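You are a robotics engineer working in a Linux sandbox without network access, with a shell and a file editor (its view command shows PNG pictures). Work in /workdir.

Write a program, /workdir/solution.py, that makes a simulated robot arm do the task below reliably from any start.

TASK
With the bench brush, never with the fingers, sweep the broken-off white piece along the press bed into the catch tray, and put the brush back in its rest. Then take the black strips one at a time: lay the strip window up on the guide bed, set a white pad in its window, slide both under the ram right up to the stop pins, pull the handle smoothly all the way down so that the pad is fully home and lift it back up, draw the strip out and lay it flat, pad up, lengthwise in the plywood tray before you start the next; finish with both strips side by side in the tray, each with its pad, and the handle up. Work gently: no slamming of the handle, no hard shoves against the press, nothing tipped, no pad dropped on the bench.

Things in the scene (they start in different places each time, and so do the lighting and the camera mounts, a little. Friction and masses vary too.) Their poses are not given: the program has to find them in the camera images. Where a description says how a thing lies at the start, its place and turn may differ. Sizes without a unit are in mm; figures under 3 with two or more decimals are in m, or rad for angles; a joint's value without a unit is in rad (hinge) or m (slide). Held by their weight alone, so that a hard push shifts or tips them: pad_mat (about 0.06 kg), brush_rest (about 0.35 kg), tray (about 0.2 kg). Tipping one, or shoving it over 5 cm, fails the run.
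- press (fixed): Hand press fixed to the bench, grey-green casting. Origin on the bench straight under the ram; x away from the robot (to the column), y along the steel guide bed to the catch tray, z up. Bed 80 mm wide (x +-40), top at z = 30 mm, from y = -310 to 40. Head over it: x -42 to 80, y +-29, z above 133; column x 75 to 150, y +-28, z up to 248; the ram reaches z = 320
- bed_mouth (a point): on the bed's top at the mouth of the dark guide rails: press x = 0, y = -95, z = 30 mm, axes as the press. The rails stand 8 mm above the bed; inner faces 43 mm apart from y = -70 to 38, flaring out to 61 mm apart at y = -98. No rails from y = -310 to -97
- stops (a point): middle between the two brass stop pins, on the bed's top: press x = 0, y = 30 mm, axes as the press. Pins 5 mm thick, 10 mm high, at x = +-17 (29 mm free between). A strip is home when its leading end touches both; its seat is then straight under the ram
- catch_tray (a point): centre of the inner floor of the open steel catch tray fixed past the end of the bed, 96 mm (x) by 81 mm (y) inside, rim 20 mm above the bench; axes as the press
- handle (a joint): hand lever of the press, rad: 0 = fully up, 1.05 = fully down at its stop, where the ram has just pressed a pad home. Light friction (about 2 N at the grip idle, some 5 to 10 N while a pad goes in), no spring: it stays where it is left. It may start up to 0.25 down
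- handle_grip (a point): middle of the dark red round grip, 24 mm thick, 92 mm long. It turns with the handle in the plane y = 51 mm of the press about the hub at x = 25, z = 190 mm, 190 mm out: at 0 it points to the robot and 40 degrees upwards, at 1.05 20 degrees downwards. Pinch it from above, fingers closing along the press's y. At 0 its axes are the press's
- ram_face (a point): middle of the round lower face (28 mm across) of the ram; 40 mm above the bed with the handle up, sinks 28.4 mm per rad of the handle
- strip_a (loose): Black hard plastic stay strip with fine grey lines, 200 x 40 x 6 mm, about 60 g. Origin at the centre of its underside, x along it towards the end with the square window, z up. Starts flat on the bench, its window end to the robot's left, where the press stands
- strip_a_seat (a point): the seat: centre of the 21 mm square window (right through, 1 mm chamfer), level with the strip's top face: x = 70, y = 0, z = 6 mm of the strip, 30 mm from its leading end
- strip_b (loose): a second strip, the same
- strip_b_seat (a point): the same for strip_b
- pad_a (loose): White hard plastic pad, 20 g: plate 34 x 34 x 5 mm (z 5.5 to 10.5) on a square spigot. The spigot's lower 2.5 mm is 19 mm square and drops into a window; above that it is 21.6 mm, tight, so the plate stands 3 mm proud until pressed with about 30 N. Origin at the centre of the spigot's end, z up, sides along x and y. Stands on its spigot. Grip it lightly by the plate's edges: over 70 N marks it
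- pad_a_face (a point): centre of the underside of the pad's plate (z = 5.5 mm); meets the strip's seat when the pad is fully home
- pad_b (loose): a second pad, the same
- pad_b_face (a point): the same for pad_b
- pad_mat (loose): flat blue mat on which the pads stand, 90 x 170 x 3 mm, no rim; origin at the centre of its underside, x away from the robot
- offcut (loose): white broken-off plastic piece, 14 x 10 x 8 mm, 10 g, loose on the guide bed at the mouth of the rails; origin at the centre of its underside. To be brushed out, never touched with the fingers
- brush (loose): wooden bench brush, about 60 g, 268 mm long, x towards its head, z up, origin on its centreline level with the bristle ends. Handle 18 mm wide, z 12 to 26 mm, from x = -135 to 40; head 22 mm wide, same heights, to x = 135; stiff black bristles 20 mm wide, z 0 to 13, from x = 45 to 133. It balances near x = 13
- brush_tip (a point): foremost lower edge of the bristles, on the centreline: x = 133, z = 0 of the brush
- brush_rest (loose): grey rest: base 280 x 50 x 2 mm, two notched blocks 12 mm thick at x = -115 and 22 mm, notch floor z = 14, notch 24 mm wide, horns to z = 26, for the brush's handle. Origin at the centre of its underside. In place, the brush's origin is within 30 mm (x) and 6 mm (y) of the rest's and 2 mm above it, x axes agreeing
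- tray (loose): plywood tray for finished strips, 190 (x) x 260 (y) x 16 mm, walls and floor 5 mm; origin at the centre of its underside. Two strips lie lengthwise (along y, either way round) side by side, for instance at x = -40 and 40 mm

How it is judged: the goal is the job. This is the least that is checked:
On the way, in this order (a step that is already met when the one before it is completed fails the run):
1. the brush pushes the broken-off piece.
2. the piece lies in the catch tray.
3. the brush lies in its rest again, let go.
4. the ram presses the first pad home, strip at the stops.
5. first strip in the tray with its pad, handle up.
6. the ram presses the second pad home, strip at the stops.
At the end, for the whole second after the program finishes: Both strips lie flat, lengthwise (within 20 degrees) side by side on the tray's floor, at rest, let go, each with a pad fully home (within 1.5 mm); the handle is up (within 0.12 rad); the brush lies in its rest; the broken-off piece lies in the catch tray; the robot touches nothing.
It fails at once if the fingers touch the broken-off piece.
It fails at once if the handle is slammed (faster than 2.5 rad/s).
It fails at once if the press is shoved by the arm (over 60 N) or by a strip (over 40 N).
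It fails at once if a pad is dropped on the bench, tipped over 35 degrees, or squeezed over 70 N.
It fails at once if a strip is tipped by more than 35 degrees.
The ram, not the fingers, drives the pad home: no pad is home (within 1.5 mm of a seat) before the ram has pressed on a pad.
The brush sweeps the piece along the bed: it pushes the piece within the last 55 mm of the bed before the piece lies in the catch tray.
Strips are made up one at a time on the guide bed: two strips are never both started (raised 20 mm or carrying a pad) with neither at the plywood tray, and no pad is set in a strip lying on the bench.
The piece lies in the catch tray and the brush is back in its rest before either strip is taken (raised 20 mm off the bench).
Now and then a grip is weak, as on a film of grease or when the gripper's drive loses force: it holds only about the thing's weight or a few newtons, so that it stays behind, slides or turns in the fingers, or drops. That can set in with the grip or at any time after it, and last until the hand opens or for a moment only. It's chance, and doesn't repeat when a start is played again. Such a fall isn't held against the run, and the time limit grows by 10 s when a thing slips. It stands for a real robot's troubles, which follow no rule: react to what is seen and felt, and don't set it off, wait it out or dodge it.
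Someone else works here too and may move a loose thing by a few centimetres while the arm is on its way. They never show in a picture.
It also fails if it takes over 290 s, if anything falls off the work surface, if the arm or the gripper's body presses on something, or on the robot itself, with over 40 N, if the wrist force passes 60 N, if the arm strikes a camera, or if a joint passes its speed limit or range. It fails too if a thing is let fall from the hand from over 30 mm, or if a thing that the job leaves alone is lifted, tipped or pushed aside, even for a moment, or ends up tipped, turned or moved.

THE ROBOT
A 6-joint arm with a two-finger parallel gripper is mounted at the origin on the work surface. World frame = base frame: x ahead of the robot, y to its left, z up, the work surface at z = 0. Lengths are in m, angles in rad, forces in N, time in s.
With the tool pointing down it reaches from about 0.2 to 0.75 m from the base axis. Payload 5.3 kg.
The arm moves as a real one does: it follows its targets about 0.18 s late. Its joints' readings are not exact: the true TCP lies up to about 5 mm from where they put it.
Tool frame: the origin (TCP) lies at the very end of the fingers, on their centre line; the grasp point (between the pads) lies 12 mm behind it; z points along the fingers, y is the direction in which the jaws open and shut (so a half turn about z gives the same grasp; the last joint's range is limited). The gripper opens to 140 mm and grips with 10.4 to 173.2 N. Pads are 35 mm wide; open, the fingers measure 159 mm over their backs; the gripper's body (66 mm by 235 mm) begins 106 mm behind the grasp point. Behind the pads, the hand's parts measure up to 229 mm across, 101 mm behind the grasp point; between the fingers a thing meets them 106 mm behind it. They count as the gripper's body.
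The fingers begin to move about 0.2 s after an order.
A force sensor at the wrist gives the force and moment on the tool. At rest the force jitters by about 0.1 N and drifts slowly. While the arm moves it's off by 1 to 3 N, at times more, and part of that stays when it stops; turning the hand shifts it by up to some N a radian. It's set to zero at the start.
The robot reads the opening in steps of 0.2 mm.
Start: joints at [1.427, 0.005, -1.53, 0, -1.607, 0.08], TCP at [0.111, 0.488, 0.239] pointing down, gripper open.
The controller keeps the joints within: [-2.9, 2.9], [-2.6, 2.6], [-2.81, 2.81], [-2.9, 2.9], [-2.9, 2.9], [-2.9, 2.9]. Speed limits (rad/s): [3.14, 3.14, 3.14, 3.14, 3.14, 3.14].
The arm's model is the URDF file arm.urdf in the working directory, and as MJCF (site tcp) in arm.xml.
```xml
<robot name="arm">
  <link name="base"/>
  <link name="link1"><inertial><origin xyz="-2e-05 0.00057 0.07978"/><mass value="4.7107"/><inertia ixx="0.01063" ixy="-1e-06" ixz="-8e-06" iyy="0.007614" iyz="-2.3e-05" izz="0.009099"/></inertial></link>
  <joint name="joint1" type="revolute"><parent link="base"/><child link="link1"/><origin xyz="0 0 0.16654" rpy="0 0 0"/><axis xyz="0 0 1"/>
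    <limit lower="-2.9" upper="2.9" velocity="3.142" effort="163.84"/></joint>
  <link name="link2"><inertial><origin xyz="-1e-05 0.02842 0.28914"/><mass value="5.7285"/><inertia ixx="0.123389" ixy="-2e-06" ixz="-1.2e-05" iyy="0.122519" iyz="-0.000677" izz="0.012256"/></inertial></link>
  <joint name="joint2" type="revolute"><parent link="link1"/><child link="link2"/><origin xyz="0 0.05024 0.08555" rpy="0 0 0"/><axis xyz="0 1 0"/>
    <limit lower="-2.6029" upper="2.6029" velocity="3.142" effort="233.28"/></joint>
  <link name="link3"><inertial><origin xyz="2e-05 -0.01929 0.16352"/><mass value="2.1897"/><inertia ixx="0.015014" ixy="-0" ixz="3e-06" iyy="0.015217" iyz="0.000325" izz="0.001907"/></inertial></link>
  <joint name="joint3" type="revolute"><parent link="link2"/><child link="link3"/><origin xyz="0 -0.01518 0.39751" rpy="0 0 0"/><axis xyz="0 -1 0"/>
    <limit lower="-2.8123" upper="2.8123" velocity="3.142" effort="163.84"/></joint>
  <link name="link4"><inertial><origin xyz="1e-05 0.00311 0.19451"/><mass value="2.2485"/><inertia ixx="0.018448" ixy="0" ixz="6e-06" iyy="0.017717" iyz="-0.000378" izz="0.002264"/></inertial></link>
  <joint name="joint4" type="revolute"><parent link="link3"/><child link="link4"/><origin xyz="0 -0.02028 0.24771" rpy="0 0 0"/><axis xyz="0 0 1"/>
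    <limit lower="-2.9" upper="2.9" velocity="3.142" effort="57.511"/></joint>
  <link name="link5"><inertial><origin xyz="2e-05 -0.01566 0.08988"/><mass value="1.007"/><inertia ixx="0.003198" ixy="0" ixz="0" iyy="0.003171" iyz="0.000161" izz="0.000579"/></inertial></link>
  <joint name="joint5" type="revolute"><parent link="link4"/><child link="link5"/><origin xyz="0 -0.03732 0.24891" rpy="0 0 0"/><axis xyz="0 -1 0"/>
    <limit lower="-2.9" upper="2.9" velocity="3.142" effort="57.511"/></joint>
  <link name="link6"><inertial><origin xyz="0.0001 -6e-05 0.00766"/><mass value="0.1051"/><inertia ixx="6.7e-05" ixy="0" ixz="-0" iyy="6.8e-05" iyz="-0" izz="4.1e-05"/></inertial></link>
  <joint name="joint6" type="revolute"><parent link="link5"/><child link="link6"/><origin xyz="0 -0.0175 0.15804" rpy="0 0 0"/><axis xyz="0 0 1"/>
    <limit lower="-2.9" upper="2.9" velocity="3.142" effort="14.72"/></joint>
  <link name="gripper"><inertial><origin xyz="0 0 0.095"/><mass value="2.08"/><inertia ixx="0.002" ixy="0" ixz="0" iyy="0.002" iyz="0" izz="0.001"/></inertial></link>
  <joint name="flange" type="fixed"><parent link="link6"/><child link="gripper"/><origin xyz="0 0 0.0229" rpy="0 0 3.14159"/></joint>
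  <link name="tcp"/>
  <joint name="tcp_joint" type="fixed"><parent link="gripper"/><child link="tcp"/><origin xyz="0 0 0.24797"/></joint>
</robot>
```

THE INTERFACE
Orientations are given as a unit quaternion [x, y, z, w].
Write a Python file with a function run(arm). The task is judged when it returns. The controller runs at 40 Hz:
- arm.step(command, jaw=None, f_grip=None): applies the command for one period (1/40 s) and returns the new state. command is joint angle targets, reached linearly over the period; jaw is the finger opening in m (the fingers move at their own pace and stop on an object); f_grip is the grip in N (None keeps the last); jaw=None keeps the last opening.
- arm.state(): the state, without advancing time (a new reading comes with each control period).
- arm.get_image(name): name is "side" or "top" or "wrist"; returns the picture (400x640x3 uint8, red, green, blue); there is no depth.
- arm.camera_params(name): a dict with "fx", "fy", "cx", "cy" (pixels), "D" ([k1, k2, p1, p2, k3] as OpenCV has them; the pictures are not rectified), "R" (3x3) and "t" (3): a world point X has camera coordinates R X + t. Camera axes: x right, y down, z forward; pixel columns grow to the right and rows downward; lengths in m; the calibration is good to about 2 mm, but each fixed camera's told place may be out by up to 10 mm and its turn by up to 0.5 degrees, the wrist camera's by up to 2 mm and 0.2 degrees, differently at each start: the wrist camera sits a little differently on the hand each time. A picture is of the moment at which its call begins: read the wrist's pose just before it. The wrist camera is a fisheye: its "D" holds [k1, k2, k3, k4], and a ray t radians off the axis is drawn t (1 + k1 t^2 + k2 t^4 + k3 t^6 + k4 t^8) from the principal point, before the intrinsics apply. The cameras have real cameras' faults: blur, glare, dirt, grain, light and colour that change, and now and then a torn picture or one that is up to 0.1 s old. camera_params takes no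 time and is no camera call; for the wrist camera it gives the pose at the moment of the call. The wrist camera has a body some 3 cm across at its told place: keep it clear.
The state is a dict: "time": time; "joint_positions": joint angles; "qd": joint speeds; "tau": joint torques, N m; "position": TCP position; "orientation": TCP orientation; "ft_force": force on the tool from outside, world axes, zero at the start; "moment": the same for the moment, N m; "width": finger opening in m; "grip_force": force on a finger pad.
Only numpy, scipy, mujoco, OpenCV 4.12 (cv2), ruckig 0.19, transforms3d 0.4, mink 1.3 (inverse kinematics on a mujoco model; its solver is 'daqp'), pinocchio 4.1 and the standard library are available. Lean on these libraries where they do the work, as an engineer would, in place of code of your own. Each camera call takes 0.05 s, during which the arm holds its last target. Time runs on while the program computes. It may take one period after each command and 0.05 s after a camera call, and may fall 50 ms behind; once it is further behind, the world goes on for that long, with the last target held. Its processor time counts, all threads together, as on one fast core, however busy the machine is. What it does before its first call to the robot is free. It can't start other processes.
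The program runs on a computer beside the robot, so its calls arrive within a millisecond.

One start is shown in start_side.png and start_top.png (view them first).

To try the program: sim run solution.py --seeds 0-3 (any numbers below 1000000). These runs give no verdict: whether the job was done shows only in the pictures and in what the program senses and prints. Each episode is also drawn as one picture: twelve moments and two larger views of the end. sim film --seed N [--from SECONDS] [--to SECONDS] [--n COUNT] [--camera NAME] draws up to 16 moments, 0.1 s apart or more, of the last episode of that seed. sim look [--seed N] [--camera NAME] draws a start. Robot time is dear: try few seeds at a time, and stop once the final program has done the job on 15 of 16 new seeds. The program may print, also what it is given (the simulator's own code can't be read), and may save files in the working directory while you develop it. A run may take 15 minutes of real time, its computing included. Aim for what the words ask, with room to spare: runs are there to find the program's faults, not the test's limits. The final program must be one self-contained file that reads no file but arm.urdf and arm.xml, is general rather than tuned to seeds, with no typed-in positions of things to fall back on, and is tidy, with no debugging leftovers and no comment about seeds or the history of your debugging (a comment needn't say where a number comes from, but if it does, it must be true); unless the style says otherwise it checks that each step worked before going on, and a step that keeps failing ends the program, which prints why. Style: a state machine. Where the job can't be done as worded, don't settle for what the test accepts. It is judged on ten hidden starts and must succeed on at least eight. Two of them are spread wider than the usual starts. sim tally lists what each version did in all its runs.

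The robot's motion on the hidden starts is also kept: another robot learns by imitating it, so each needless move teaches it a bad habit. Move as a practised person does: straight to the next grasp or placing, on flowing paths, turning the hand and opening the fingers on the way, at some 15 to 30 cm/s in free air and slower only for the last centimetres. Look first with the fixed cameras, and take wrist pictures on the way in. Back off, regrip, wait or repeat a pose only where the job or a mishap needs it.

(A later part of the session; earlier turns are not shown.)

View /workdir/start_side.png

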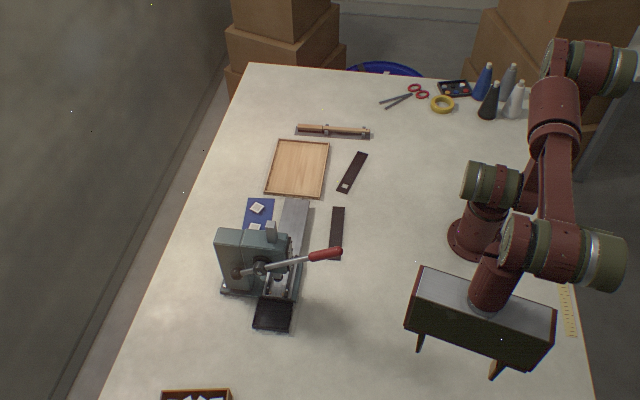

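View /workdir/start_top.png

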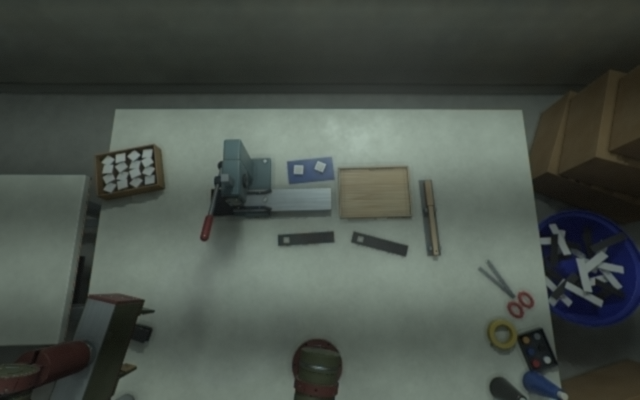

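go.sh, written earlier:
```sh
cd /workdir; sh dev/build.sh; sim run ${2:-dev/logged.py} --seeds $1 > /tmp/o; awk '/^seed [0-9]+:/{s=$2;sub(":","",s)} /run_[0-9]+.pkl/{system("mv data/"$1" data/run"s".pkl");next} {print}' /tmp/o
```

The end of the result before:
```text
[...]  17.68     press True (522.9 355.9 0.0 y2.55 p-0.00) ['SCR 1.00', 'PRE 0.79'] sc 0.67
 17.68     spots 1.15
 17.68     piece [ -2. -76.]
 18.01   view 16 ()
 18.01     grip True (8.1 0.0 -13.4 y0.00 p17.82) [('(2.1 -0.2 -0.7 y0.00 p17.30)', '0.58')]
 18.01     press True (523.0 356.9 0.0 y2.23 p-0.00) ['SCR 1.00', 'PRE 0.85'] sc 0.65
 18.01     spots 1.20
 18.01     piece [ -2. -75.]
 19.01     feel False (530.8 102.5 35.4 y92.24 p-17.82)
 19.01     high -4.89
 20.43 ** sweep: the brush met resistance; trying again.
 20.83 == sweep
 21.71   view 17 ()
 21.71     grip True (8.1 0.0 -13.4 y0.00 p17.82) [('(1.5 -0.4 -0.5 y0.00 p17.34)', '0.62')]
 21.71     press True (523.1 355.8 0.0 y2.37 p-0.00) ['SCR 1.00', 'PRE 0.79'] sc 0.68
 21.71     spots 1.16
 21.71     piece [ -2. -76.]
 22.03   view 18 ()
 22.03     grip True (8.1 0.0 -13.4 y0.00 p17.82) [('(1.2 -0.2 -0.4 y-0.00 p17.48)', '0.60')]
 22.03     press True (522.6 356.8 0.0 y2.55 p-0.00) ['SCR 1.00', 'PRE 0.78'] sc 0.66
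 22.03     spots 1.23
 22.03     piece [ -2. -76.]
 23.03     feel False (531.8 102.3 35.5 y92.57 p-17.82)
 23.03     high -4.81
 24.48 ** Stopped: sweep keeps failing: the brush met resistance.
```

```bash
cd /workdir; python dev/log.py 1 7 8 9 10 12 14; python dev/tk.py 1 14.4 16.8 2; python dev/tk.py 1 5.3 9.5 5
```

View /workdir/pics/a.png

```text
14.41 sweep [531.8 101.9  42.1] [ 92.5 -17.8] err [-0.1 -0.1  2.0] F [ 0.0 -0.1 -1.6] w 18.0 g 21.8
14.46 sweep [531.8 101.9  41.5] [ 92.5 -17.8] err [-0.3  0.2  1.2] F [-0.0  0.5 -1.6] w 18.0 g 21.8
14.51 sweep [531.8 101.9  40.9] [ 92.5 -17.8] err [-0.4  0.6  0.9] F [ 0.1  0.5 -1.4] w 18.0 g 21.8
14.56 sweep [531.8 101.9  40.3] [ 92.5 -17.8] err [-0.3  0.9  0.8] F [ 0.1  0.4 -1.2] w 18.0 g 21.8
14.61 sweep [531.8 101.9  39.7] [ 92.5 -17.8] err [-0.3  0.7  0.8] F [ 0.3  0.3 -0.8] w 18.0 g 21.8
14.66 sweep [531.8 101.9  39.1] [ 92.5 -17.8] err [-0.3  0.4  0.8] F [ 0.4  0.1 -0.9] w 18.0 g 21.8
14.71 sweep [531.8 101.9  38.5] [ 92.5 -17.8] err [-0.3  0.3  0.8] F [ 0.3  0.2 -0.9] w 18.0 g 21.8
14.76 sweep [531.8 101.9  37.9] [ 92.5 -17.8] err [-0.2  0.1  0.8] F [ 0.4  0.2 -0.9] w 18.0 g 21.8
14.81 sweep [531.8 101.9  37.3] [ 92.5 -17.8] err [-0.2  0.0  0.8] F [ 0.3 -0.0 -1.0] w 18.0 g 21.8
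14.86 sweep [531.8 101.9  36.7] [ 92.5 -17.8] err [-0.2  0.0  0.8] F [ 0.3  0.1 -0.6] w 18.0 g 21.8
14.91 sweep [531.8 101.9  36.1] [ 92.5 -17.8] err [-0.2 -0.0  0.8] F [ 0.2  0.1 -0.7] w 18.0 g 21.8
14.96 sweep [531.8 101.9  35.5] [ 92.5 -17.8] err [-0.1 -0.1  0.8] F [ 0.1 -0.0 -1.0] w 18.0 g 21.8
15.01 sweep [531.8 101.9  35.3] [ 92.5 -17.8] err [-0.1 -0.1  0.5] F [ 0.3 -0.2 -0.9] w 18.0 g 21.8
15.06 sweep [531.8 102.0  35.3] [ 92.5 -17.8] err [-0.1 -0.1  0.1] F [ 0.3  0.1 -1.2] w 18.0 g 21.8
15.11 sweep [531.8 102.4  35.3] [ 92.5 -17.8] err [-0.1 -0.6 -0.1] F [ 0.2 -0.1 -1.1] w 18.0 g 21.8
15.16 sweep [531.7 104.2  35.3] [ 92.5 -17.8] err [ 0.1 -2.4 -0.1] F [ 0.2 -0.0 -0.8] w 18.0 g 21.8
15.21 sweep [531.5 107.6  35.3] [ 92.5 -17.8] err [ 0.3 -5.2 -0.2] F [ 0.1 -1.8 -1.1] w 18.0 g 21.8
15.26 sweep [531.4 112.0  35.3] [ 92.5 -17.8] err [ 0.3 -7.3 -0.6] F [ 0.3 -0.9 -1.1] w 18.0 g 21.8
15.31 sweep [531.2 116.5  35.4] [ 92.5 -17.8] err [ 0.2 -8.3 -1.0] F [ 0.0 -0.4 -1.5] w 18.0 g 21.8
15.36 sweep [531.0 121.0  35.4] [ 92.5 -17.8] err [-0.0 -8.6 -1.4] F [ 0.6 -1.2 -0.9] w 18.0 g 21.8
15.41 sweep [530.8 125.5  35.4] [ 92.5 -17.8] err [-0.2 -8.2 -1.6] F [ 0.6 -0.1 -0.8] w 18.0 g 21.8
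15.46 sweep [530.6 130.0  35.4] [ 92.5 -17.8] err [-0.2 -7.7 -1.4] F [-0.0  0.1 -1.0] w 18.0 g 21.8
15.51 sweep [530.4 134.5  35.4] [ 92.5 -17.8] err [-0.1 -7.4 -1.1] F [ 0.5  0.5 -0.9] w 18.0 g 21.8
15.56 sweep [530.7 139.0  35.4] [ 92.5 -17.8] err [-0.4 -7.3 -0.8] F [-0.2 -0.2 -0.8] w 18.0 g 21.8
15.61 sweep [531.4 143.5  35.4] [ 92.5 -17.8] err [-1.2 -7.2 -0.8] F [-0.5 -0.2 -2.5] w 18.0 g 21.8
15.66 sweep [531.8 148.0  35.5] [ 92.5 -17.8] err [-1.8 -7.2 -0.8] F [-0.3  0.5 -1.8] w 18.0 g 21.8
15.71 sweep [531.6 152.5  35.5] [ 92.5 -17.8] err [-1.8 -7.2 -0.8] F [-0.5  0.0 -2.2] w 18.0 g 21.8
15.76 sweep [531.4 157.0  35.5] [ 92.5 -17.8] err [-1.4 -7.1 -0.5] F [ 0.1  0.6 -1.9] w 18.0 g 21.8
15.81 sweep [531.2 161.5  35.5] [ 92.5 -17.8] err [-0.8 -7.1 -0.1] F [ 0.5  0.2 -1.6] w 18.0 g 21.8
15.86 sweep [531.0 166.0  35.5] [ 92.5 -17.8] err [-0.3 -7.0  0.3] F [-0.2 -0.1 -0.9] w 18.0 g 21.8
15.91 sweep [530.8 170.5  35.5] [ 92.5 -17.8] err [ 0.2 -7.0  0.7] F [ 0.4 -0.0 -1.2] w 18.0 g 21.8
15.96 sweep [530.6 175.0  35.5] [ 92.5 -17.8] err [ 0.5 -7.0  1.1] F [ 0.3 -0.2 -0.5] w 18.0 g 21.8
16.01 sweep [530.4 179.5  35.6] [ 92.5 -17.8] err [ 0.7 -7.0  1.2] F [ 0.6 -0.7 -0.7] w 18.0 g 21.8
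16.06 sweep [530.3 184.0  35.6] [ 92.5 -17.8] err [ 0.7 -7.0  1.0] F [ 0.0 -0.8 -1.6] w 18.0 g 21.8
16.11 sweep [530.1 188.5  35.6] [ 92.5 -17.8] err [ 0.7 -7.1  0.8] F [-0.4 -0.7 -1.4] w 18.0 g 21.8
16.16 sweep [529.9 193.0  35.6] [ 92.5 -17.8] err [ 0.7 -7.1  0.6] F [-0.0  0.6 -0.7] w 18.0 g 21.8
16.21 sweep [529.7 197.5  35.6] [ 92.5 -17.8] err [ 0.5 -7.1  0.4] F [-0.2  0.1 -1.3] w 18.0 g 21.8
16.26 sweep [529.5 202.0  35.6] [ 92.5 -17.8] err [ 0.5 -7.2  0.2] F [ 0.4  0.3 -0.9] w 18.0 g 21.8
16.31 sweep [529.3 206.5  35.6] [ 92.5 -17.8] err [ 0.5 -7.1  0.1] F [ 0.5  0.6 -1.0] w 18.0 g 21.8
16.36 sweep [529.1 211.0  35.7] [ 92.5 -17.8] err [ 0.4 -7.1  0.0] F [-0.0  0.1 -1.0] w 18.0 g 21.8
16.41 sweep [528.9 215.5  35.7] [ 92.5 -17.8] err [ 0.4 -7.1 -0.0] F [ 0.4 -0.0 -1.2] w 18.0 g 21.8
16.46 sweep [529.2 210.0  35.5] [ 92.5 -17.8] err [-0.2  1.0 -0.4] F [ -0.0 -20.3  -2.4] w 18.0 g 22.0
16.51 sweep [529.2 209.5  35.5] [ 92.5 -17.8] err [-0.2  1.6 -0.4] F [ 0.6 -0.9  1.1] w 18.0 g 22.0
16.56 sweep [529.3 207.7  35.5] [ 92.5 -17.8] err [-0.0  2.7 -0.4] F [ 0.4  0.7 -1.1] w 18.0 g 22.0
16.61 sweep [529.4 204.6  35.5] [ 92.5 -17.8] err [ 0.3  4.4 -0.5] F [-0.6  0.7 -1.9] w 18.0 g 22.0
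16.66 sweep [529.5 201.0  35.6] [ 92.5 -17.8] err [ 1.1  5.7 -0.5] F [-0.9  0.5 -1.9] w 18.0 g 22.0
16.71 sweep [529.7 197.7  35.6] [ 92.5 -17.8] err [ 1.6  5.7 -0.4] F [ 1.0  0.5 -0.9] w 18.0 g 22.0
16.76 sweep [529.8 195.7  35.6] [ 92.5 -17.8] err [ 1.1  4.5 -0.4] F [ 0.2 -0.6 -0.8] w 18.0 g 22.0
5.31 take_bru [ 457.4 -349.8   12.0] [  1.5 -17.8] err [-0.1  0.0 -0.3] F [-1.4  0.3  1.4] w 18.0 g 22.0
5.43 sweep [ 457.4 -349.8   13.2] [  1.5 -17.8] err [-0.1  0.1 -1.4] F [-1.3  0.2  1.3] w 18.0 g 22.0
5.56 sweep [ 457.4 -349.8   24.0] [  1.5 -17.8] err [ -0.5   0.8 -10.8] F [-0.4 -1.0 -3.4] w 18.0 g 22.0
5.68 sweep [ 457.4 -349.8   42.2] [  1.5 -17.8] err [ -1.1   1.6 -14.4] F [-1.3  0.6 -2.5] w 18.0 g 22.0
5.81 sweep [ 457.6 -348.7   54.8] [  1.7 -17.7] err [-0.4 -1.7 -7.2] F [-1.4 -0.4  0.3] w 18.0 g 22.0
5.93 sweep [ 459.3 -337.7   56.7] [  3.9 -17.7] err [-1.4 -9.5  0.3] F [-2.4 -0.1 -1.7] w 18.0 g 22.0
6.06 sweep [ 462.9 -313.6   56.7] [  8.8 -17.7] err [ -1.9 -19.7   2.8] F [-1.0 -2.4  0.6] w 18.0 g 22.0
6.23 sweep [ 469.1 -272.1   56.7] [ 17.1 -17.7] err [ -2.3 -22.2   2.0] F [-1.3  2.6 -0.7] w 18.0 g 22.0
6.36 sweep [ 473.5 -242.4   56.7] [ 23.0 -17.7] err [ -2.5 -23.2   1.9] F [-1.4  0.3 -1.5] w 18.0 g 22.0
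6.48 sweep [ 477.9 -212.8   56.7] [ 29.0 -17.7] err [ -2.1 -22.0   1.9] F [-1.0 -0.5 -1.9] w 18.0 g 22.0
6.61 sweep [ 482.4 -183.1   56.7] [ 34.9 -17.7] err [ -2.0 -21.5   1.9] F [-1.3 -0.1 -1.9] w 18.0 g 22.0
6.78 sweep [ 488.6 -141.6   56.7] [ 43.2 -17.7] err [ -2.3 -23.3   1.8] F [-2.0 -1.0 -1.4] w 18.0 g 5.7
6.91 sweep [ 493.0 -111.9   56.7] [ 49.2 -17.7] err [ -3.2 -21.9   1.3] F [-1.9 -0.1 -1.9] w 18.0 g 22.0
7.03 sweep [497.4 -82.2  56.7] [ 55.1 -17.7] err [ -2.7 -21.2   1.3] F [-0.2 -0.2 -0.8] w 18.0 g 22.0
7.16 sweep [501.9 -52.6  56.7] [ 61.1 -17.7] err [ -2.4 -21.0   1.4] F [-1.1  1.5 -0.8] w 18.0 g 22.0
7.33 recover [501.9 -52.6  54.8] [ 61.1 -17.7] err [1.2 4.1 2.6] F [ 0.5  0.7 -0.6] w 18.0 g 11.0
7.46 recover [501.9 -52.6  52.9] [ 61.1 -17.7] err [0.9 3.9 3.5] F [-0.1  0.0  0.3] w 18.0 g 11.0
7.58 recover [501.9 -52.6  51.0] [ 61.1 -17.7] err [1.0 2.2 2.5] F [-0.4 -0.3 -0.8] w 18.0 g 11.0
7.71 recover [501.9 -52.6  49.1] [ 61.1 -17.7] err [0.4 1.4 1.5] F [-0.5 -0.2  0.2] w 18.0 g 11.0
7.83 recover [501.9 -52.6  47.3] [ 61.1 -17.7] err [0.0 0.9 1.0] F [-0.6  0.5  0.3] w 18.0 g 11.0
7.96 recover [501.9 -52.6  45.4] [ 61.1 -17.7] err [-0.1  0.4  0.9] F [-0.2  0.3  0.2] w 18.0 g 11.0
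8.08 recover [501.9 -52.6  43.5] [ 61.1 -17.7] err [-0.2  0.1  0.9] F [-0.8  0.0  0.3] w 18.0 g 11.0
8.21 recover [501.9 -52.6  41.6] [ 61.1 -17.7] err [-0.2 -0.2  1.0] F [-0.7 -0.1 -0.0] w 18.0 g 11.0
8.33 recover [501.9 -52.6  39.8] [ 61.1 -17.7] err [-0.0 -0.3  1.1] F [-0.9 -0.8  0.6] w 18.0 g 11.0
8.46 recover [501.9 -52.6  37.9] [ 61.1 -17.7] err [ 0.1 -0.3  1.2] F [-0.6 -0.8  0.5] w 18.0 g 11.0
8.58 recover [501.9 -52.6  36.0] [ 61.1 -17.7] err [ 0.0 -0.3  1.2] F [-0.6 -0.7  0.4] w 18.0 g 11.0
8.71 recover [501.9 -52.6  34.1] [ 61.1 -17.7] err [ 0.0 -0.3  1.2] F [-0.6 -1.1  0.5] w 18.0 g 11.0
8.83 recover [501.9 -52.6  32.3] [ 61.1 -17.7] err [ 0.0 -0.3  1.2] F [-0.5 -1.1  0.7] w 18.0 g 11.0
8.96 recover [501.9 -52.6  30.4] [ 61.1 -17.7] err [-0.0 -0.2  1.2] F [-0.8 -1.0  0.5] w 18.0 g 11.0
9.08 recover [501.9 -52.6  28.5] [ 61.1 -17.7] err [-0.0 -0.2  1.2] F [-0.5 -1.2  0.5] w 18.0 g 11.0
9.21 recover [501.9 -52.6  26.6] [ 61.1 -17.7] err [-0.0 -0.2  1.3] F [-0.5 -1.1  0.9] w 18.0 g 11.0
9.33 recover [501.9 -52.7  26.5] [ 61.1 -17.7] err [ 0.0  0.0 -0.1] F [-3.8 -2.2 11.2] w 18.0 g 11.0
9.46 recover [501.9 -52.7  26.5] [ 61.1 -17.7] err [ 0.1 -0.2 -0.1] F [-0.6  3.1  7.5] w 18.0 g 11.0
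```

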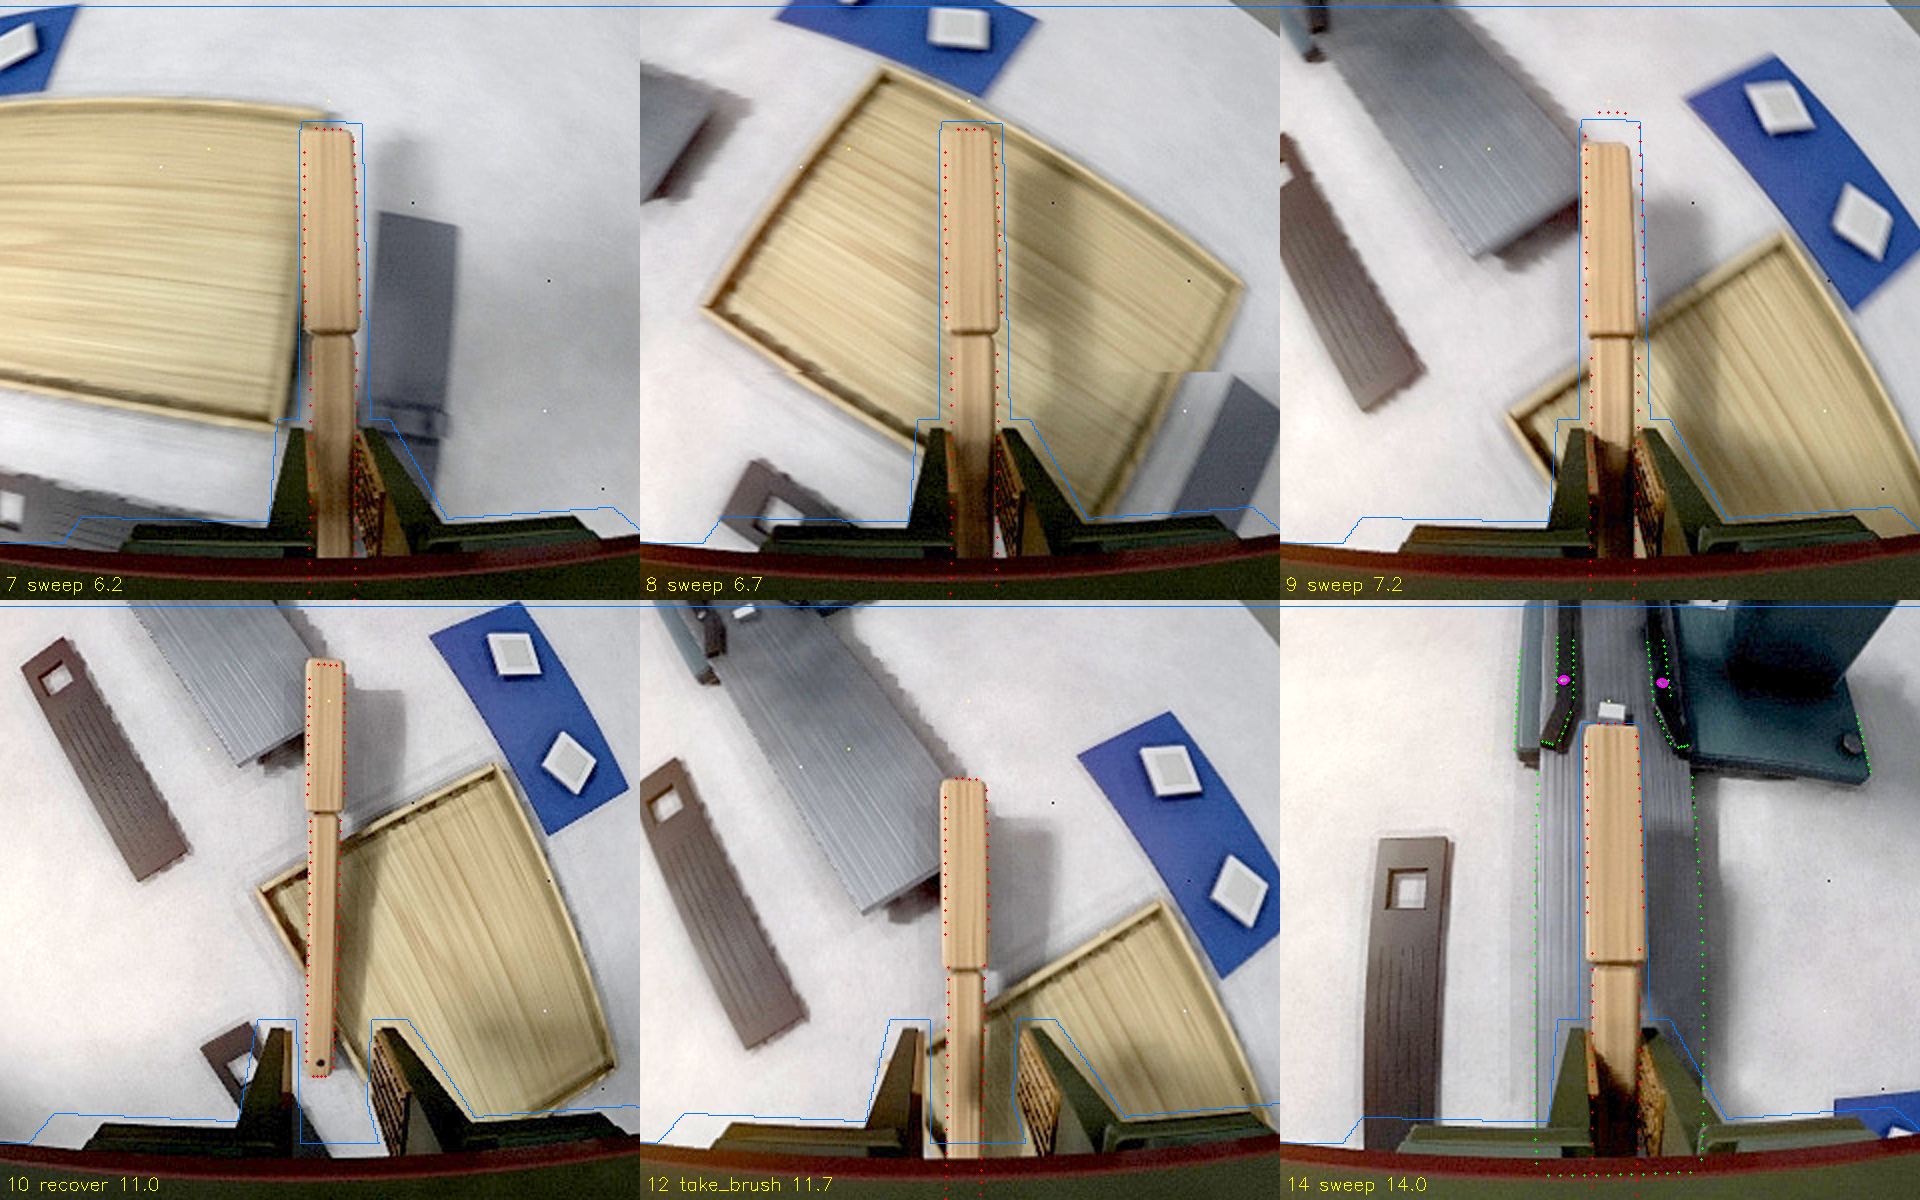

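```bash
cd /workdir; cat > /tmp/e.py <<'E'
import sys;sys.path.insert(0,'/workdir/dev')
from ed import edit
edit('p3_job.py',
"        self.handle_angle = 0.0\n","        self.astray = False         # it is taken from where it fell, so it may sit askew in the fingers\n        self.handle_angle = 0.0\n",
("        fit = view.fit(model, expected @ frame(*pivot), freedom","        change = between(expected, fit"),'''        guess = expected @ frame(*pivot)
        fit = view.fit(model, guess, freedom, (6, 3, 2))
        if fit.support < 0.85 and thing.model is not PAD:
            guesses = [guess @ frame(pitch=tilt) for tilt in (0.12, 0.24, -0.12)]
            guesses.append(view.search(model, guess, (0.04, 0.0), [0.0], 2 * MM)[0][1])
            rival = max((view.fit(model, other, freedom, (3, 2)) for other in guesses), key=lambda fit: fit.support)
            if rival.support > max(fit.support + 0.15, 0.8):
                fit = rival
''',
"            if abs(pitch_of(change)) > 0.07:","            if abs(pitch_of(change)) > (0.2 if self.astray else 0.07):",
"        height = self.floor + CARRY_HEIGHT\n","        height = self.floor + CARRY_HEIGHT + 0.012 * self.astray\n",
("    def set_down","    def let_go"),'''    def set_down(self, pose, early, speed=TOUCH):
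        """Lower the held thing to a pose until it is felt to rest; returns how far above the pose that is."""
        robot = self.robot
        early, late = (0.020, 0.020) if self.astray else (early, 5 * MM)
        robot.go(raised(self.holding_at(pose), early), 0.07)
        robot.feel(DOWN, early + late, 0.012 if self.astray else speed)
        self.target.pose = robot.hand @ self.held
        high = self.target.pose[2, 3] - pose[2, 3]
        if high > early + 3 * MM:
            robot.go(raised(robot.goal_frame, 0.012), NEAR)
            raise Mishap("it came to rest too high")
        return high

''',
"        self.robot.release(opening)\n        self.held = None\n","        self.robot.release(opening)\n        self.held, self.astray = None, False\n",
("        self.robot.go(self.reach_for(self.brush","    def sweep"),'''        hand = self.reach_for(self.brush, [BRUSH_GRASP], 0.040, observe)
        self.astray = not self.brush_in_rest()
        if self.astray:     # it gets a true grip only out of its rest, so it goes there first
            self.robot.go(raised(hand, 0.012), NEAR)
            if self.robot.feel(DOWN, 0.014, 0.012):
                self.robot.go(raised(self.robot.goal_frame, MM), NEAR)
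        else:
            self.robot.go(hand, NEAR)
        self.take(22)
        return self.return_brush if self.swept or self.astray else self.sweep

''',
"    def set_floor(self",'''    def brush_in_rest(self):
        offset = between(self.rest.pose, self.brush.pose)
        return abs(offset[0, 3]) < 0.02 and abs(offset[1, 3]) < 5 * MM and abs(heading(offset)) < 0.06

    def set_floor(self''',
("            if not (self.locate(view, self.rest, reach","        self.carry(home"),'''            return (self.locate(view, self.rest, reach=0.015, turn=5) and self.locate(view, self.brush, reach=0.03)
                    and self.brush_in_rest())

''',
"raised(home(), 0.020))","raised(home(), 0.020 + 0.020 * self.astray))",
"raised(slot(), 0.020))","raised(slot(), 0.020 + 0.015 * self.astray))",
"rest\")\n        return self.next_strip","rest\")\n        return self.next_strip if self.swept else self.take_brush",
"0.012) + 0.3 * MM\n","0.012) + 0.3 * MM\n        if rise < -3.5 * MM:\n            raise Mishap(\"the bristles were not felt to meet the bed\", take_afresh=True)\n",
"        high = self.set_down(place(), 3 * MM)\n        if abs(high) < 2.5 * MM:","        high = self.set_down(place(), 3 * MM)\n        if abs(high) < 2.5 * MM and not self.astray:",
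"            view = look()\n","""            view = look()
            if view.fisheye:
                for support, riders in ((self.tray, self.stowed), (self.mat, ()), (self.rest, ())):
                    self.locate(view, support, riders, reach=0.03, turn=10)
""",
"                return self.retake\n        raise","                self.astray = thing in self.strips\n                return self.retake\n        raise",
"        robot.release(0.056)\n        self.held = None\n","        robot.release(0.056)\n        self.held, self.astray = None, False\n",
)
E
python /tmp/e.py; sh dev/go.sh 1; python dev/log.py 1 | grep -v ' view '
```

```text
seed 1: ran (79.28 s, 0.42 s of it while the program computed)
  peaks (forces smoothed over 0.04 s; joint_speed as a share of its limit): {'wrist_N': 26.86, 'joint_speed': 0.48}
  printed:
    77.8 Done: the bed is swept and both strips lie in the tray with their pads pressed home.
seed 1 drawn, picture: /workdir/pics/film_25_1.png
1 run
  0.00 == survey
  0.61     fix (-0.5 0.5 -0.2 y0.00 p0.00)
  0.61 == take_brush
  4.11     find REST ('(467.0 -350.6 0.0 y1.69 p-0.00)', 's0.94 v0.69 sc0.47')
  4.11     find BRUSH ('(469.6 -349.6 2.0 y1.12 p-0.00)', 's0.91 v0.65 sc0.55')
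  4.43     find REST ('(467.0 -350.4 0.0 y1.78 p-0.00)', 's0.94 v0.59 sc0.36')
  4.43     find BRUSH ('(469.4 -349.5 2.0 y1.56 p-0.00)', 's0.93 v0.69 sc0.61')
  5.36     held (8.6 0.0 -12.9 y0.00 p17.75) w 18.0
  5.36 == sweep
  6.18     grip True (8.6 0.0 -12.9 y0.00 p17.75) [('(1.4 0.9 -0.4 y-0.00 p18.39)', '0.63'), ('(-0.0 -0.4 0.0 y-0.00 p24.53)', '0.70'), ('(-0.0 -0.8 0.0 y-0.00 p30.97)', '0.56'), ('(0.7 -0.1 -0.1 y-0.00 p10.74)', '0.43'), ('(1.0 0.8 -0.3 y-0.00 p18.07)', '0.70')]
  6.68     grip True (8.6 0.0 -12.9 y0.00 p17.75) [('(1.2 0.3 -0.4 y0.00 p18.27)', '0.69'), ('(-0.0 -0.5 0.0 y0.00 p24.35)', '0.68'), ('(-0.0 -0.8 0.0 y0.00 p31.02)', '0.53'), ('(-0.4 -0.1 0.1 y0.00 p10.91)', '0.39'), ('(19.8 -0.0 -6.3 y0.00 p17.79)', '0.49')]
  7.18     grip True (10.1 0.0 -13.4 y0.00 p17.75) [('(1.6 0.8 -0.5 y-0.00 p18.41)', '0.86')]
  7.86     grip True (10.8 0.0 -13.7 y0.00 p17.75) [('(0.7 0.5 -0.2 y0.00 p17.76)', '0.89')]
  7.86     press True (521.5 357.8 0.0 y2.63 p-0.00) ['SCR 1.00', 'PRE 0.74'] sc 0.49
  7.86     spots 1.46
  7.86     piece [ -1. -76.]
  8.11     grip True (9.8 0.0 -13.3 y0.00 p17.75) [('(-1.0 0.5 0.3 y-0.00 p17.92)', '1.00')]
  8.11     press True (523.1 356.6 0.0 y2.18 p-0.00) ['SCR 1.00', 'PRE 0.85'] sc 0.66
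  8.11     spots 1.37
  8.11     piece [ -1. -76.]
  8.68     feel True (531.6 100.7 39.8 y92.21 p-17.76)
  8.68     high 0.04
 11.43     spots 0.47
 11.43 == return_brush
 11.93     grip True (10.7 0.0 -13.6 y0.00 p17.75) [('(0.9 0.4 -0.3 y0.00 p17.56)', '0.84'), ('(0.0 0.2 -0.0 y-0.00 p24.55)', '0.53'), ('(0.0 0.3 -0.0 y-0.00 p31.58)', '0.52'), ('(-0.1 1.3 0.0 y-0.00 p11.83)', '0.79'), ('(37.1 0.5 -11.9 y-0.00 p17.52)', '0.47')]
 12.43     grip True (10.5 0.0 -13.6 y0.00 p17.75) [('(-0.1 0.5 0.0 y-0.00 p18.38)', '0.82'), ('(-0.0 -0.1 0.0 y-0.00 p24.26)', '0.58'), ('(-0.0 -0.2 0.0 y-0.00 p31.32)', '0.45'), ('(-0.0 0.3 0.0 y-0.00 p10.95)', '0.33'), ('(38.1 0.1 -12.2 y-0.00 p18.01)', '0.36')]
 12.93     grip True (10.5 0.0 -13.6 y0.00 p17.75) [('(0.2 -0.3 -0.1 y-0.00 p17.99)', '0.66'), ('(-0.0 -0.7 0.0 y-0.00 p24.30)', '0.60'), ('(-0.0 -1.0 0.0 y-0.00 p31.10)', '0.51'), ('(0.0 -0.2 -0.0 y-0.00 p10.84)', '0.35'), ('(22.6 -0.3 -7.2 y-0.00 p17.95)', '0.57')]
 13.58     grip True (10.2 0.0 -13.5 y0.00 p17.75) [('(-0.2 0.3 0.1 y0.00 p18.10)', '0.95')]
 13.58     find REST ('(465.6 -358.9 0.0 y5.80 p-0.00)', 's0.76 v0.32 sc0.21')
 13.91     grip True (9.8 0.0 -13.4 y0.00 p17.75) [('(-0.3 0.6 0.1 y0.00 p17.80)', '0.88')]
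 13.91     find REST ('(467.0 -350.0 0.0 y1.55 p-0.00)', 's1.00 v0.47 sc0.28')
 14.26     grip True (9.9 0.0 -13.4 y0.00 p17.75) [('(0.1 0.5 -0.0 y-0.00 p17.81)', '0.81'), ('(-0.0 0.3 0.0 y-0.00 p24.55)', '0.49'), ('(-0.0 0.6 0.0 y-0.00 p31.64)', '0.40'), ('(-0.1 1.2 0.0 y-0.00 p11.61)', '0.70'), ('(0.1 0.5 -0.0 y-0.00 p17.81)', '0.81')]
 14.26     find REST ('(467.0 -349.8 0.0 y1.52 p-0.00)', 's1.00 v0.54 sc0.32')
 14.83     feel True (453.5 -350.3 12.6 y1.53 p-17.76)
 14.83     high 0.84
 15.08     find REST ('(466.7 -349.8 0.0 y1.50 p-0.00)', 's0.94 v0.58 sc0.33')
 15.08     find BRUSH ('(465.8 -348.8 2.0 y1.47 p-0.00)', 's1.00 v0.58 sc0.48')
 15.08 == next_strip
 15.08 == take_strip
 16.88     find STRIP ('(398.5 -205.5 0.0 y90.32 p-0.00)', 's1.00 v0.86 sc0.68')
 16.96     find STRIP ('(398.4 -205.5 0.0 y90.32 p-0.00)', 's0.98 v0.84 sc0.66')
 18.46     feel True (398.7 -205.0 -1.8 y90.39 p-0.00)
 18.46     floor -1.85
 18.93     held (-0.4 0.0 0.0 y0.00 p-0.00) w 39.6
 18.93 == lay_strip
 19.76     grip True (-0.1 0.0 0.0 y0.00 p-0.00) [('(0.3 0.4 0.0 y0.00 p-0.15)', '0.96')]
 20.26     grip True (-0.1 0.0 0.0 y0.00 p-0.00) [('(-0.0 0.4 -0.0 y0.00 p-0.14)', '0.92')]
 20.56     grip True (0.0 0.0 0.0 y0.00 p-0.00) [('(0.2 0.3 0.0 y-0.00 p-0.68)', '0.83'), ('(0.1 0.4 -0.0 y0.00 p6.77)', '0.53'), ('(2.1 0.4 -0.5 y-0.00 p13.36)', '0.56'), ('(0.8 0.4 0.1 y-0.00 p-6.25)', '0.88'), ('(0.2 0.3 0.0 y-0.00 p-0.68)', '0.83')]
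 21.43     feel True (532.6 141.1 31.0 y92.12 p0.05)
 21.43     high 2.85
 21.68     find STRIP NONE ['0.70/0.64', '0.71/0.65', '0.34/0.57', '0.33/0.57']
 21.83     find STRIP ('(532.2 140.7 28.2 y92.22 p-0.00)', 's0.80 v0.69 sc0.30')
 21.83 == take_pad
 23.01     find MAT ('(713.4 -1.5 -1.8 y2.42 p-0.00)', 's0.79 v0.43 sc0.40')
 23.01     find PAD ('(714.0 43.2 1.2 y-16.66 p-0.00)', 's1.00 v1.00 sc0.87')
 23.16     find MAT ('(712.8 -1.1 -1.8 y2.83 p-0.00)', 's1.00 v0.34 sc0.33')
 23.16     find PAD ('(714.0 43.3 1.2 y-16.71 p-0.00)', 's1.00 v1.00 sc0.89')
 24.08     held (-1.1 0.0 -4.5 y0.00 p0.14) w 33.7
 24.08 == set_pad
 24.88     grip True (-0.9 0.0 -4.5 y0.00 p0.14) [('(0.1 0.0 -0.0 y0.00 p0.14)', '0.90')]
 25.81     grip True (-1.4 0.0 -4.5 y0.00 p0.14) [('(-0.5 0.0 0.0 y0.00 p0.14)', '1.00')]
 25.81     nose True (530.0 211.1 28.2 y92.12 p-0.00) 0.78
 26.63     feel True (530.1 212.0 36.1 y92.12 p-0.08)
 26.63     high -0.06
 26.88     press True (521.9 357.4 -1.8 y2.47 p-0.00) ['SCR 1.00', 'PRE 0.75'] sc 0.65
 26.88     nose True (530.0 211.1 28.2 y92.12 p-0.00) 0.79
 26.88     find PAD ('(529.3 210.8 31.7 y91.68 p-0.00)', 's1.00 v1.00 sc0.43')
 26.88 == take_strip
 27.76     find PADDED_STRIP ('(532.8 141.2 28.2 y92.12 p-0.00)', 's0.81 v1.00 sc0.68')
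 28.21     feel False (535.6 66.1 30.8 y92.12 p-0.02)
 28.58     held (75.2 0.0 -1.0 y0.00 p-0.00) w 39.9
 28.58 == slide_in
 30.66     feel True (528.3 212.5 30.0 y92.49 p0.08)
 30.91     home (0.2 -69.8 30.0 y90.02 p-0.00)
 30.91 == take_handle
 31.96     handle 0.182
 34.43 == pull_handle
 36.73     swing True 1.028 dy 0.7
 36.73 == lift_handle
 38.26     swing False 0.031 dy 0.7
 39.31     handle -0.006
 39.31 == take_strip
 41.06     find PADDED_STRIP ('(524.6 287.8 28.2 y92.37 p-0.00)', 's0.98 v0.40 sc0.26')
 41.53     feel False (527.8 212.8 29.3 y92.52 p0.00)
 41.91     held (74.7 0.0 -1.0 y0.00 p0.01) w 39.4
 41.91 == stow
 43.03     grip True (74.4 0.0 -1.0 y0.00 p0.01) [('(-0.3 0.3 0.0 y0.00 p0.31)', '0.79'), ('(0.4 0.3 -0.0 y-0.00 p5.97)', '0.52'), ('(0.8 0.4 -0.2 y-0.00 p13.21)', '0.51'), ('(-1.3 0.1 -0.2 y0.00 p-6.89)', '0.56'), ('(-0.3 0.3 0.0 y0.00 p0.32)', '0.79')]
 43.53     grip True (74.4 0.0 -1.0 y0.00 p0.01) [('(-0.1 0.2 0.0 y-0.00 p0.28)', '0.88')]
 44.13     grip True (74.4 0.0 -1.0 y0.00 p0.01) [('(0.0 0.2 -0.0 y-0.00 p0.30)', '0.89')]
 44.13     find TRAY NONE ['0.48/0.61', '0.46/0.61', '0.48/0.61', '0.46/0.61']
 44.31     grip True (74.3 0.0 -1.0 y0.00 p0.01) [('(-0.1 0.2 0.0 y0.00 p0.22)', '0.89')]
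 44.31     find TRAY ('(564.9 -160.6 -1.8 y0.76 p-0.00)', 's1.00 v0.71 sc0.59')
 44.48     grip True (74.3 0.0 -1.0 y0.00 p0.01) [('(0.0 0.2 -0.0 y-0.00 p0.13)', '0.88')]
 44.48     find TRAY ('(564.9 -159.7 -1.8 y0.84 p-0.00)', 's1.00 v0.65 sc0.51')
 45.18     feel True (605.2 -232.9 4.1 y90.83 p-0.08)
 45.18     high 0.03
 45.43     find PADDED_STRIP ('(603.8 -158.5 3.2 y90.74 p-0.00)', 's0.83 v1.00 sc0.59')
 45.43 == next_strip
 45.43 == take_strip
 47.56     find STRIP ('(417.4 117.3 -1.8 y90.92 p-0.00)', 's0.90 v0.89 sc0.75')
 47.68     find STRIP ('(417.4 117.2 -1.8 y90.60 p-0.00)', 's0.95 v0.86 sc0.71')
 48.93     feel True (417.4 117.3 -1.8 y90.62 p0.01)
 48.93     floor -1.79
 49.41     held (-0.3 0.0 0.0 y0.00 p0.01) w 39.6
 49.41 == lay_strip
 49.78     grip True (-0.7 0.0 0.0 y0.00 p0.01) [('(-0.4 0.4 0.0 y-0.00 p-0.36)', '0.88')]
 51.11     feel True (530.9 143.7 28.1 y92.37 p-0.13)
 51.11     high -0.10
 51.11     floor -1.89
 51.36     find STRIP ('(531.6 143.0 28.1 y90.76 p-0.00)', 's0.71 v0.64 sc0.27')
 51.36 == take_pad
 52.91     find MAT ('(714.7 -3.2 -1.9 y2.75 p-0.00)', 's0.65 v0.77 sc0.70')
 52.91     find PAD ('(712.4 -45.9 1.1 y28.73 p-0.00)', 's1.00 v1.00 sc0.84')
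 53.08     find MAT ('(714.1 -2.3 -1.9 y2.81 p-0.00)', 's0.86 v0.82 sc0.72')
 53.08     find PAD ('(712.5 -45.7 1.1 y29.20 p-0.00)', 's1.00 v1.00 sc0.83')
 54.01     held (0.7 0.0 -4.7 y0.00 p-0.10) w 33.7
 54.01 == set_pad
 54.81     grip True (0.3 0.0 -4.7 y0.00 p-0.10) [('(-0.4 -0.0 -0.0 y-0.00 p-0.10)', '1.00')]
 55.31     grip False (0.3 0.0 -4.7 y0.00 p-0.10) [('(-0.3 0.0 -0.0 y-0.00 p-0.10)', '0.48')]
 56.01     grip True (0.4 0.0 -4.7 y0.00 p-0.10) [('(0.1 0.0 0.0 y0.00 p-0.10)', '1.00')]
 56.01     nose True (528.1 212.9 28.1 y92.37 p-0.00) 0.81
 56.81     feel True (527.8 212.9 36.3 y92.34 p0.07)
 56.81     high -0.04
 57.06     press True (521.7 357.4 -1.9 y2.57 p-0.00) ['SCR 1.00', 'PRE 0.72'] sc 0.68
 57.06     nose True (528.1 212.9 28.1 y92.37 p-0.00) 0.82
 57.06     find PAD ('(527.3 213.3 31.6 y92.83 p-0.00)', 's0.95 v1.00 sc0.41')
 57.06 == take_strip
 57.93     find PADDED_STRIP ('(531.2 143.6 28.1 y92.35 p-0.00)', 's0.87 v1.00 sc0.71')
 58.38     feel False (534.2 68.6 30.7 y92.32 p-0.12)
 58.76     held (74.5 0.0 -1.1 y0.00 p0.10) w 39.9
 58.76 == slide_in
 61.03     feel True (527.9 212.9 29.3 y92.42 p-0.08)
 61.28     home (-0.1 -70.1 30.0 y89.85 p-0.00)
 61.28 == take_handle
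 62.33     handle -0.007
 64.81 == pull_handle
 67.48     swing True 1.043 dy 0.8
 67.48 == lift_handle
 69.01     swing False 0.045 dy 0.8
 70.06     handle -0.005
 70.06 == take_strip
 71.81     find PADDED_STRIP ('(530.8 288.2 28.1 y89.06 p-0.00)', 's0.62 v0.48 sc0.21')
 72.11     find PADDED_STRIP NONE ['0.59/0.48', '0.59/0.48', '0.51/0.64', '0.51/0.64']
 72.28     find PADDED_STRIP NONE ['0.61/0.47', '0.62/0.47', '0.56/0.61', '0.60/0.61']
 72.46     find PADDED_STRIP ('(524.5 287.7 28.1 y92.17 p-0.00)', 's0.94 v0.40 sc0.24')
 72.76     find PADDED_STRIP ('(524.3 287.7 28.1 y92.34 p-0.00)', 's0.86 v0.40 sc0.25')
 73.21     feel False (527.8 212.7 31.1 y92.47 p-0.06)
 73.58     held (74.8 0.0 -1.2 y0.00 p0.02) w 39.4
 73.58 == stow
 74.71     grip True (74.5 0.0 -1.2 y0.00 p0.02) [('(-0.2 0.3 0.0 y0.00 p0.28)', '0.76'), ('(0.4 0.3 -0.1 y-0.00 p5.51)', '0.51'), ('(0.9 0.4 -0.2 y0.00 p13.00)', '0.48'), ('(-1.1 0.1 -0.1 y-0.00 p-6.94)', '0.58'), ('(-0.2 0.3 0.0 y-0.00 p0.28)', '0.76')]
 75.21     grip True (74.5 0.0 -1.2 y0.00 p0.02) [('(-0.0 0.2 0.0 y-0.00 p0.20)', '0.90')]
 75.78     grip True (74.6 0.0 -1.2 y0.00 p0.02) [('(0.0 0.3 -0.0 y0.00 p0.29)', '0.89')]
 75.78     find TRAY ('(564.2 -157.4 -1.9 y0.81 p-0.00)', 's0.95 v0.67 sc0.55')
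 75.86     grip True (74.6 0.0 -1.2 y0.00 p0.02) [('(0.1 0.2 -0.0 y0.00 p0.00)', '0.89')]
 75.86     find TRAY ('(564.6 -157.8 -1.9 y1.03 p-0.00)', 's0.75 v0.73 sc0.60')
 76.56     feel True (527.1 -233.1 4.4 y91.05 p-0.02)
 76.56     high 0.05
 76.81     find PADDED_STRIP ('(525.4 -158.5 3.1 y91.01 p-0.00)', 's0.83 v1.00 sc0.55')
 76.81 == next_strip
 77.76 ** Done: the bed is swept and both strips lie in the tray with their pads pressed home.
```

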